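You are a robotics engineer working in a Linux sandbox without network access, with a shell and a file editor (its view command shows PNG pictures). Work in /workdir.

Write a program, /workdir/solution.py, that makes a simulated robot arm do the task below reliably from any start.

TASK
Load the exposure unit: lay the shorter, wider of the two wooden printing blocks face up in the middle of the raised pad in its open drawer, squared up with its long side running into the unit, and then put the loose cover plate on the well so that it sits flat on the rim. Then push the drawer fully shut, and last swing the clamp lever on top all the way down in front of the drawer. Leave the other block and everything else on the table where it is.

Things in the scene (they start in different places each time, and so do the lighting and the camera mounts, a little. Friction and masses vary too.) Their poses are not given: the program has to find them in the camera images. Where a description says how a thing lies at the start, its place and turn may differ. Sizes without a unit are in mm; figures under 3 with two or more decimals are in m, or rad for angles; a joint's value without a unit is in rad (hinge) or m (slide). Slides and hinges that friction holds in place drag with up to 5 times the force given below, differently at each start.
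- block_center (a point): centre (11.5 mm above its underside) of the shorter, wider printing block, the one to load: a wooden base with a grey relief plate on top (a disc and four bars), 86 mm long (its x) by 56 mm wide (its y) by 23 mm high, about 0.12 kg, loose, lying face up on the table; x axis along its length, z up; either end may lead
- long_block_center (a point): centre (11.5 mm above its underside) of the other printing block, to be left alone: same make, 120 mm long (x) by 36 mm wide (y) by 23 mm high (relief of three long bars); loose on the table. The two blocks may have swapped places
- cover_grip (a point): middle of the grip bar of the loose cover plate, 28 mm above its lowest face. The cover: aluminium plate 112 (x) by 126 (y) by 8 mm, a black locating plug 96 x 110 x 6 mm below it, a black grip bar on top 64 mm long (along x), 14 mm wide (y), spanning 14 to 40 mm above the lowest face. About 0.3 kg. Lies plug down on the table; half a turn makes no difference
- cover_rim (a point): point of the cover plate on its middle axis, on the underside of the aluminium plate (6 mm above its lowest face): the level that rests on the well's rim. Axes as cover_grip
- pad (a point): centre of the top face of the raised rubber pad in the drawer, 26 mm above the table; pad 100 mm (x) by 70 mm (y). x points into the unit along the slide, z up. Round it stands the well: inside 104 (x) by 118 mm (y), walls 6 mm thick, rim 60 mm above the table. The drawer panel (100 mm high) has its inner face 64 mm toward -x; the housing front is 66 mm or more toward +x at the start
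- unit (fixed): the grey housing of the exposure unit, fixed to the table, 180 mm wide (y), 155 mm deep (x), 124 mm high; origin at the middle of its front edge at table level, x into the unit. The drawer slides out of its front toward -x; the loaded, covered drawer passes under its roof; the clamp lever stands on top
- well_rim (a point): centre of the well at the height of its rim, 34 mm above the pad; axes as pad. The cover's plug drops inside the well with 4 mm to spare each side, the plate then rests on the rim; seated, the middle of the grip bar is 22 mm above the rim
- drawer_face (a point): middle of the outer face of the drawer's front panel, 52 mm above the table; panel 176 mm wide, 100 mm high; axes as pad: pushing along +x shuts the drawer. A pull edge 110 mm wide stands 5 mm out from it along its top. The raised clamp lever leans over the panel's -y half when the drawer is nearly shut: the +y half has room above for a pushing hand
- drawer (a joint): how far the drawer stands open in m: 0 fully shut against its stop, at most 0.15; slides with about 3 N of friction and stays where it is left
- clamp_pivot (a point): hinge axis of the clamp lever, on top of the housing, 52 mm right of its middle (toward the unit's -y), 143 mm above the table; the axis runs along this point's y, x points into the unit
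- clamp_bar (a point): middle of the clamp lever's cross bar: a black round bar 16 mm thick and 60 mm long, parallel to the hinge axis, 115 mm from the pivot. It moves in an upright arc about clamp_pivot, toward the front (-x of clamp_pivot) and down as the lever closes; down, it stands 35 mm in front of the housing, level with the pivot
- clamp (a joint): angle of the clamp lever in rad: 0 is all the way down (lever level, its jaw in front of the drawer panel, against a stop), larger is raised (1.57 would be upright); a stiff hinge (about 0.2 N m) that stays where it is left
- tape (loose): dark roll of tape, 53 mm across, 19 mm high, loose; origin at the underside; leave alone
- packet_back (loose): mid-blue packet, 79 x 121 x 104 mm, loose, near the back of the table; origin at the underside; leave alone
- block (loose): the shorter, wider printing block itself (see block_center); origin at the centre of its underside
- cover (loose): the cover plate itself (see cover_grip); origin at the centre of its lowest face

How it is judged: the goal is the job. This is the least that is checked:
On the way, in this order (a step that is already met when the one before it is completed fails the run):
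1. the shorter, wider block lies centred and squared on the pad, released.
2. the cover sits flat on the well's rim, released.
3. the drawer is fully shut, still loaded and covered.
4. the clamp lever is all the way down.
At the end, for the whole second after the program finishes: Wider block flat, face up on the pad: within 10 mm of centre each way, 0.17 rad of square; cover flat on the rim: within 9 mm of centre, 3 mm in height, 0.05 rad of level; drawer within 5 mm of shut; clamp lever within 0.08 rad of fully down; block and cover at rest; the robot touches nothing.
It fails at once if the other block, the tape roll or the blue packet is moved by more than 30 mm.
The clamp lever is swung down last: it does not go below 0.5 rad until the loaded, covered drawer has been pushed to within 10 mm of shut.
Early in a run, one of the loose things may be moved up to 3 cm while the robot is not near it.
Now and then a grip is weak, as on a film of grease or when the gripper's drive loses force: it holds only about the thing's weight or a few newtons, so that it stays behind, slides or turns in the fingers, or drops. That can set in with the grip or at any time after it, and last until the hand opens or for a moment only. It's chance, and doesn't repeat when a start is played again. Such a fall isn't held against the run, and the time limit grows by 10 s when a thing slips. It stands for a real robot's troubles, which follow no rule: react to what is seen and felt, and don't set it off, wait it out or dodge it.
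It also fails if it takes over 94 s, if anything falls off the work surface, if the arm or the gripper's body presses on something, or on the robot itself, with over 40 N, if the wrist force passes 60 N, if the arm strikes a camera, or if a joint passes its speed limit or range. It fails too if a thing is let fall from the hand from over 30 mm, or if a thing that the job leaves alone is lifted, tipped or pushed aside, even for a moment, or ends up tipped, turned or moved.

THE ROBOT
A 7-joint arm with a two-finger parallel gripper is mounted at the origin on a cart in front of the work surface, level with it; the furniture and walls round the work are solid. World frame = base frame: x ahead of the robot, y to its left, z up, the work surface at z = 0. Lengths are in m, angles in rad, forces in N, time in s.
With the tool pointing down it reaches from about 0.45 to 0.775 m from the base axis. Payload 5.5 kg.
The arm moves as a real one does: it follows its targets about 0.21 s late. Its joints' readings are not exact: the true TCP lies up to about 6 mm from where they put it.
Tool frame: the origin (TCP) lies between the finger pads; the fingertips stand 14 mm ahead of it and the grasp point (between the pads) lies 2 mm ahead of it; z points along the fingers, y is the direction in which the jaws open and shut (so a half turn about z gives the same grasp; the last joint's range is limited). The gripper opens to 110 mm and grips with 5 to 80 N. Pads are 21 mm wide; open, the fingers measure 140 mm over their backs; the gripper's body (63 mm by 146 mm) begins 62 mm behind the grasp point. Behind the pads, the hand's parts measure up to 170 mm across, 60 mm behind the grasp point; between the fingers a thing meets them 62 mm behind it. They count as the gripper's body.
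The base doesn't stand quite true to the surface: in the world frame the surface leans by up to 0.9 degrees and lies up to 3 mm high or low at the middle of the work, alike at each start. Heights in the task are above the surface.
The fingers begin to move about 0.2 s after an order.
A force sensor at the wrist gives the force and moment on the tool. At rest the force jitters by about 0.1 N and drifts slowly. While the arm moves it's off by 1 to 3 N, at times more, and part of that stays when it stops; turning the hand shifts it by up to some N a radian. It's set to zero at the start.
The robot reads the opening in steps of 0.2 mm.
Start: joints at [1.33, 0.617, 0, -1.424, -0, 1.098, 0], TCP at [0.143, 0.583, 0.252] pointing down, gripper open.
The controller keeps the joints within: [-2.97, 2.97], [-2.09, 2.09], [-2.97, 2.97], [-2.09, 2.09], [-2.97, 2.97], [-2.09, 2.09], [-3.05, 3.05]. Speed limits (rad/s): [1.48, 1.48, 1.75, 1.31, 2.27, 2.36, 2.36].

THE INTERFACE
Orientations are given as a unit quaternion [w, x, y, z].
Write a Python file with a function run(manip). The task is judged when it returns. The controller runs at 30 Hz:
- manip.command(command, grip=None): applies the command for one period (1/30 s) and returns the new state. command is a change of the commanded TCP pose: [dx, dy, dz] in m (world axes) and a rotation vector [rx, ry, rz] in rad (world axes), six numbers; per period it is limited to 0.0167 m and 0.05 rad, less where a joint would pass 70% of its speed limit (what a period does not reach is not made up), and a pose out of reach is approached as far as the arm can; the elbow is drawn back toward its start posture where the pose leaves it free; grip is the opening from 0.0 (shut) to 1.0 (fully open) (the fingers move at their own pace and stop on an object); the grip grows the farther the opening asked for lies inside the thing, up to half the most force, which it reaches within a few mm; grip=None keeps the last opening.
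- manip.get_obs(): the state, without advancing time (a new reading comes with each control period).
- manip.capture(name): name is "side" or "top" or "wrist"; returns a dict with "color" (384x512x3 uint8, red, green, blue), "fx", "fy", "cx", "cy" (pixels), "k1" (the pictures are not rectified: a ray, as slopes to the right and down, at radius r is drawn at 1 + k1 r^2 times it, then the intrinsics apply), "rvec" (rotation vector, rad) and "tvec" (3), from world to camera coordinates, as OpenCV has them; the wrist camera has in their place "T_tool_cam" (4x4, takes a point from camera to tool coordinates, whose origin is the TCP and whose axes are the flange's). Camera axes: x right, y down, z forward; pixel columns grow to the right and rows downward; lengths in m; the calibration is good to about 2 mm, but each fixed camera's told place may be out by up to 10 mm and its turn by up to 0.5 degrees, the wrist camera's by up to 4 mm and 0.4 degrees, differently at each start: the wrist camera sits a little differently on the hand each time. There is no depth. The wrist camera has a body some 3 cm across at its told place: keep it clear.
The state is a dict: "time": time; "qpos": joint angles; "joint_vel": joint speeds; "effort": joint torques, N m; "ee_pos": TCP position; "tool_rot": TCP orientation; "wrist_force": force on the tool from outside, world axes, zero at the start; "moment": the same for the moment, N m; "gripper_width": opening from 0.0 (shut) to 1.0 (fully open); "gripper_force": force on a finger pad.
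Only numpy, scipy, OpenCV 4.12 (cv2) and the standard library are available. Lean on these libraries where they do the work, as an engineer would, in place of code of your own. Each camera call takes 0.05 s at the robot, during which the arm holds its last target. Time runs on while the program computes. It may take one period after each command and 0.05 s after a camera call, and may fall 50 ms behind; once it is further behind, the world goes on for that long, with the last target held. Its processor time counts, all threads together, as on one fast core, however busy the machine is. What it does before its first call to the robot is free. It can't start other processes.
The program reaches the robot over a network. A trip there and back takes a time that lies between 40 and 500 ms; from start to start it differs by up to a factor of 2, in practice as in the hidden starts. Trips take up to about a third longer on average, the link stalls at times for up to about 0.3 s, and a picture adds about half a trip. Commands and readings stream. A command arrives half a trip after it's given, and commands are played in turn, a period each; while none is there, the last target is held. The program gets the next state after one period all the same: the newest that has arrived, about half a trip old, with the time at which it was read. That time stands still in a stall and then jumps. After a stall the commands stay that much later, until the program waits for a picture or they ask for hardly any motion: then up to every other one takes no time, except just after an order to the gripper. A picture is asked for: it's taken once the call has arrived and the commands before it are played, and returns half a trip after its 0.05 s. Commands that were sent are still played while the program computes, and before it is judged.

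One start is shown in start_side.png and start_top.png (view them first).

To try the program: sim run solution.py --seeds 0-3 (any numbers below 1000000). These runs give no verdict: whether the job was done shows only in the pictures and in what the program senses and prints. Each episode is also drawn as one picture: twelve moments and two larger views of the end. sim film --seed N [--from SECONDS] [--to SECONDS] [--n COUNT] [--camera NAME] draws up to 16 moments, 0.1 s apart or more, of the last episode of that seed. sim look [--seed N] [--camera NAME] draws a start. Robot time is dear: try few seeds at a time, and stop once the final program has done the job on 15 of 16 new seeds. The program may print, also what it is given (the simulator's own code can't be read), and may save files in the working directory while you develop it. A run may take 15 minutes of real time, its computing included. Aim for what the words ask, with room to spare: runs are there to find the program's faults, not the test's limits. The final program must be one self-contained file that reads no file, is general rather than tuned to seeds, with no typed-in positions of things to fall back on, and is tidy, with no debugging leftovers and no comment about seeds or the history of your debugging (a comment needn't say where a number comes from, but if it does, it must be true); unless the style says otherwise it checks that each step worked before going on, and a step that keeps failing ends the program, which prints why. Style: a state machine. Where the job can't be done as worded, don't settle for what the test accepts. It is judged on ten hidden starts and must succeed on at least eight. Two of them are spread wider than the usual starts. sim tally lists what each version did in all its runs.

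```bash
cd /workdir; ls -la; sim --help; nproc; python3 -V
```

View /workdir/start_side.png

View /workdir/start_top.png

```text
total 520
drwxr-xr-x  3 agent agent   4096 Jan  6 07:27 .
drwxr-xr-x 23 root  root    4096 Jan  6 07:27 ..
drwxr-xr-x  2 agent agent   4096 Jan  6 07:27 pics
-rw-r--r--  1 agent agent 264922 Jan  1  1970 start_side.png
-rw-r--r--  1 agent agent 250930 Jan  1  1970 start_top.png
usage: sim [-h] {run,look,film,tally} ...

positional arguments:
  {run,look,film,tally}

options:
  -h, --help            show this help message and exit
4
Python 3.13.15
```

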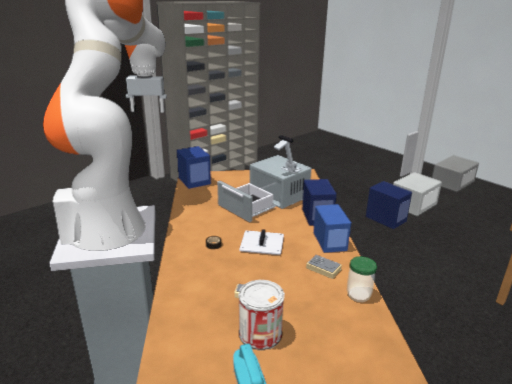

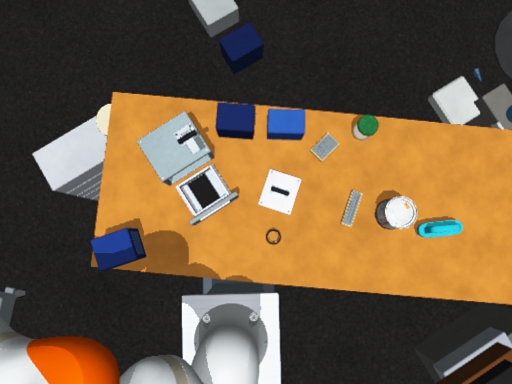

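```bash
cd /workdir; for c in run look film tally; do sim $c --help; done; ls pics; for s in 0 1 2 3 4 5; do sim look --seed $s; done
```

```text
usage: sim run [-h] [--seeds SEEDS] [--film] program

positional arguments:
  program

options:
  -h, --help     show this help message and exit
  --seeds SEEDS
  --film
usage: sim look [-h] [--seed SEED] [--camera CAMERA]

options:
  -h, --help       show this help message and exit
  --seed SEED
  --camera CAMERA
usage: sim film [-h] [--seed SEED] [--from START] [--to STOP] [--n N]
                [--camera CAMERA]

options:
  -h, --help       show this help message and exit
  --seed SEED
  --from START
  --to STOP
  --n N
  --camera CAMERA
usage: sim tally [-h] [program]

positional arguments:
  program

options:
  -h, --help  show this help message and exit
picture: /workdir/pics/look_1.png
picture: /workdir/pics/look_2.png
picture: /workdir/pics/look_3.png
picture: /workdir/pics/look_4.png
picture: /workdir/pics/look_5.png
picture: /workdir/pics/look_6.png
```

```bash
cd /workdir; python3 -c "
import cv2,numpy as np
ims=[cv2.imread(f'pics/look_{i}.png') for i in range(1,7)]
print(ims[0].shape)
cv2.imwrite('m.png',np.vstack([np.hstack(ims[i:i+2]) for i in (0,2,4)]))
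"; pip list 2>/dev/null
```

View /workdir/m.png

```text
(384, 512, 3)
```

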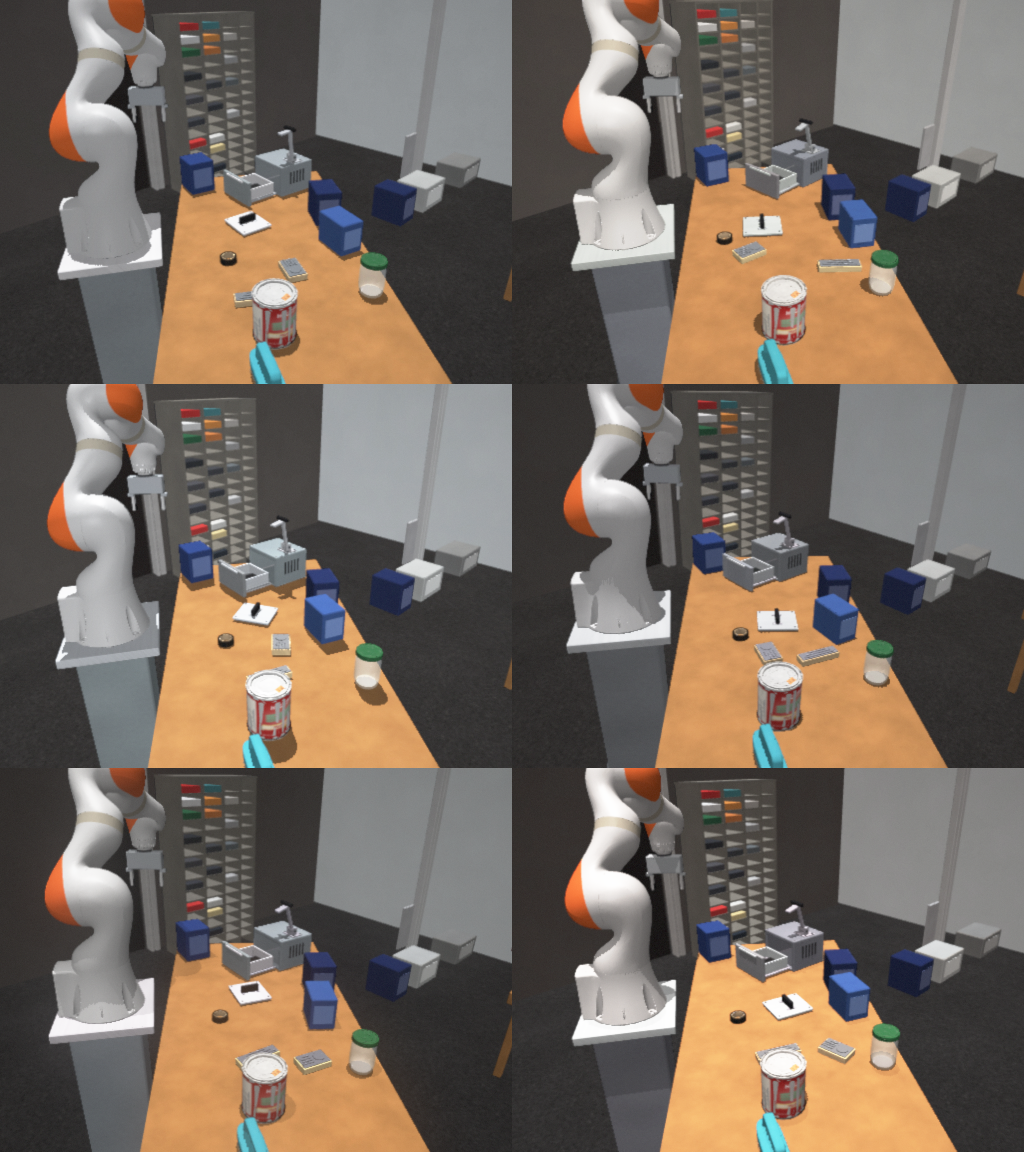

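```bash
cd /workdir; mkdir -p d; cat > p0.py <<'E'
import numpy as np, cv2, pickle, time
def run(m):
    o=m.get_obs(); print(o)
    D={}
    for n in ('top','side','wrist'):
        c=m.capture(n); D[n]=c; print(n,{k:v for k,v in c.items() if k!='color'}, m.get_obs()['time'])
        cv2.imwrite(f'/workdir/d/p0_{n}.png',c['color'][...,::-1])
    for i in range(30):
        o=m.command([0,0,0.005 if i<10 else 0,0,0,0]); print(i,o['time'],o['ee_pos'],o['wrist_force'])
E
sim run p0.py --seeds 0; for s in 0 1 2 3 4 5 6 7 8 9 10 11; do sim look --seed $s --camera top; done; ls pics
```

```text
seed 0: ran (2.82 s)
  peaks (forces smoothed over 0.04 s; joint_speed as a share of its limit): {'wrist_N': 1.39, 'joint_speed': 0.11}
  printed:
    {'time': 0.0, 'qpos': array([ 1.32998391e+00,  6.17291113e-01,  3.12287834e-05, -1.42439326e+00,
           -1.08651429e-07,  1.09825741e+00,  3.07154110e-05]), 'joint_vel': array([-0.00399833, -0.00169777, -0.00300026, -0.00018641,  0.00155188,
            0.00596519,  0.00063107]), 'effort': array([ 3.33671391e-02, -6.03136391e+01, -3.73573958e-01,  2.46250854e+01,
           -6.19987985e-01,  2.19500667e-02,  1.14961103e-02]), 'ee_pos': array([0.14308284, 0.58270939, 0.25151798]), 'tool_rot': array([ 6.43990133e-04, -6.17050541e-01,  7.86923089e-01,  5.16428426e-04]), 'wrist_force': array([0., 0., 0.]), 'moment': array([-0.00206259, -0.00133416, -0.00310246]), 'gripper_force': 0.0, 'gripper_width': 0.9995656108597286}
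    top {'fx': 446.8868892143071, 'fy': 446.8868892143071, 'cx': 260.14424835019446, 'cy': 190.93590372394553, 'k1': -0.044640201901071194, 'rvec': array([ 2.16857316, -2.16938057,  0.10251424]), 'tvec': array([-0.08350407,  0.49284698,  1.4351515 ])} 0.1167
    side {'fx': 421.92884454794296, 'fy': 421.92884454794296, 'cx': 256.95224852442914, 'cy': 189.73381027905828, 'k1': -0.025188045670707055, 'rvec': array([ 1.97284553, -0.23653756,  0.12124042]), 'tvec': array([-0.46662887,  0.16086778,  1.38553744])} 0.25
    wrist {'fx': 295.9439556187356, 'fy': 295.9439556187356, 'cx': 253.5464166273033, 'cy': 188.86495726414688, 'k1': 0.0077343976583492445, 'T_tool_cam': array([[-3.39422186e-04,  9.50434799e-01,  3.10923749e-01,
            -8.09481545e-02],
           [-9.99999923e-01, -3.83634430e-04,  8.10402968e-05,
             5.05251529e-03],
           [ 1.96304574e-04, -3.10923698e-01,  9.50434856e-01,
            -1.22636705e-01],
           [ 0.00000000e+00,  0.00000000e+00,  0.00000000e+00,
             1.00000000e+00]])} 0.45
    0 0.475 [0.14306556 0.58268331 0.25150498] [-0.00346975 -0.09145023 -0.20159046]
    1 0.5167 [0.14310429 0.58268712 0.25151313] [ 0.1402193  -0.08570553 -0.02316499]
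    2 0.55 [0.14309722 0.58266179 0.25150753] [-0.06881823 -0.10063603 -0.46994163]
    3 0.575 [0.14307638 0.58267254 0.25168877] [-0.16442614  0.28921026 -1.51795428]
    4 0.6083 [0.14304222 0.58262981 0.25233942] [-0.18308315  0.10471763 -1.43492507]
    5 0.65 [0.1430544  0.58259587 0.25413162] [-0.23120908  0.52680507 -1.41065745]
    6 0.675 [0.14306158 0.58259887 0.2557405 ] [-0.82069216  0.28386687 -1.29508457]
    7 0.7083 [0.14307031 0.58262686 0.25840692] [-0.82684009 -0.20701714 -1.07692668]
    8 0.7167 [0.14306524 0.58264408 0.25916813] [-0.5451577  -0.20818604 -1.30945158]
    9 0.7833 [0.14309478 0.58271937 0.2661227 ] [-0.91121085  0.28085003 -0.68681302]
    10 0.8083 [0.14310446 0.58276629 0.26909619] [-0.7507732  -0.27193682 -0.74197985]
    11 0.85 [0.14311923 0.58285735 0.27412729] [ 0.12664782 -0.59452013  0.20171796]
    12 0.8833 [0.14313817 0.58286977 0.27806845] [-0.6338202  -0.28774703 -0.64581502]
    13 0.9167 [0.14312184 0.58288661 0.28203061] [-0.20648582 -0.23559282 -0.5959333 ]
    14 0.95 [0.14312406 0.58294755 0.28583475] [-0.42083364 -0.53421985  0.5398543 ]
    15 0.9833 [0.14318255 0.5829363  0.28913011] [-0.41366581 -0.17239282  0.61407919]
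    16 1.0083 [0.1431659  0.58293503 0.29123539] [0.26065961 0.30331875 0.74402867]
    17 1.05 [0.14314637 0.58293597 0.29409639] [-0.17604025  0.07056571  0.8514409 ]
    18 1.0833 [0.14314233 0.58288588 0.29580704] [-0.20469344  0.37400396  0.72524881]
    19 1.1167 [0.14311215 0.58285    0.29715393] [-0.39117378  0.41884858  0.27170131]
    20 1.15 [0.14311509 0.58283747 0.29820172] [0.13298405 0.0770523  0.19261121]
    21 1.175 [0.14313185 0.58281886 0.2988279 ] [-0.02032697 -0.26410913  0.16644733]
    22 1.2167 [0.14311231 0.58277837 0.29961306] [ 0.24466231  0.22087318 -0.111169  ]
    23 1.25 [0.14311317 0.58276186 0.30007797] [-0.1235283   0.02256667 -0.00062364]
    24 1.2833 [0.14310698 0.58274883 0.30045195] [-0.11449277 -0.04245447  0.16200679]
    25 1.3167 [0.14310652 0.58273194 0.30070067] [-0.30342269  0.01983973 -0.12896687]
    26 1.35 [0.14308495 0.58271657 0.30089262] [-0.09756809 -0.06720493 -0.09592396]
    27 1.3833 [0.14309942 0.58272277 0.3010531 ] [-0.13817762  0.12509116 -0.06432504]
    28 1.4167 [0.14309341 0.5827131  0.30116949] [-0.14034456  0.21937682 -0.18397446]
    29 1.45 [0.14311158 0.58268541 0.30124637] [-0.12730062  0.07039942 -0.06986801]
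seed 0 drawn, picture: /workdir/pics/film_1_0.png
1 run
picture: /workdir/pics/look_7.png
picture: /workdir/pics/look_8.png
picture: /workdir/pics/look_9.png
picture: /workdir/pics/look_10.png
picture: /workdir/pics/look_11.png
picture: /workdir/pics/look_12.png
picture: /workdir/pics/look_13.png
picture: /workdir/pics/look_14.png
picture: /workdir/pics/look_15.png
picture: /workdir/pics/look_16.png
picture: /workdir/pics/look_17.png
picture: /workdir/pics/look_18.png
film_1_0.png
look_1.png
look_10.png
look_11.png
look_12.png
look_13.png
look_14.png
look_15.png
look_16.png
look_17.png
look_18.png
look_2.png
look_3.png
look_4.png
look_5.png
look_6.png
look_7.png
look_8.png
look_9.png
```

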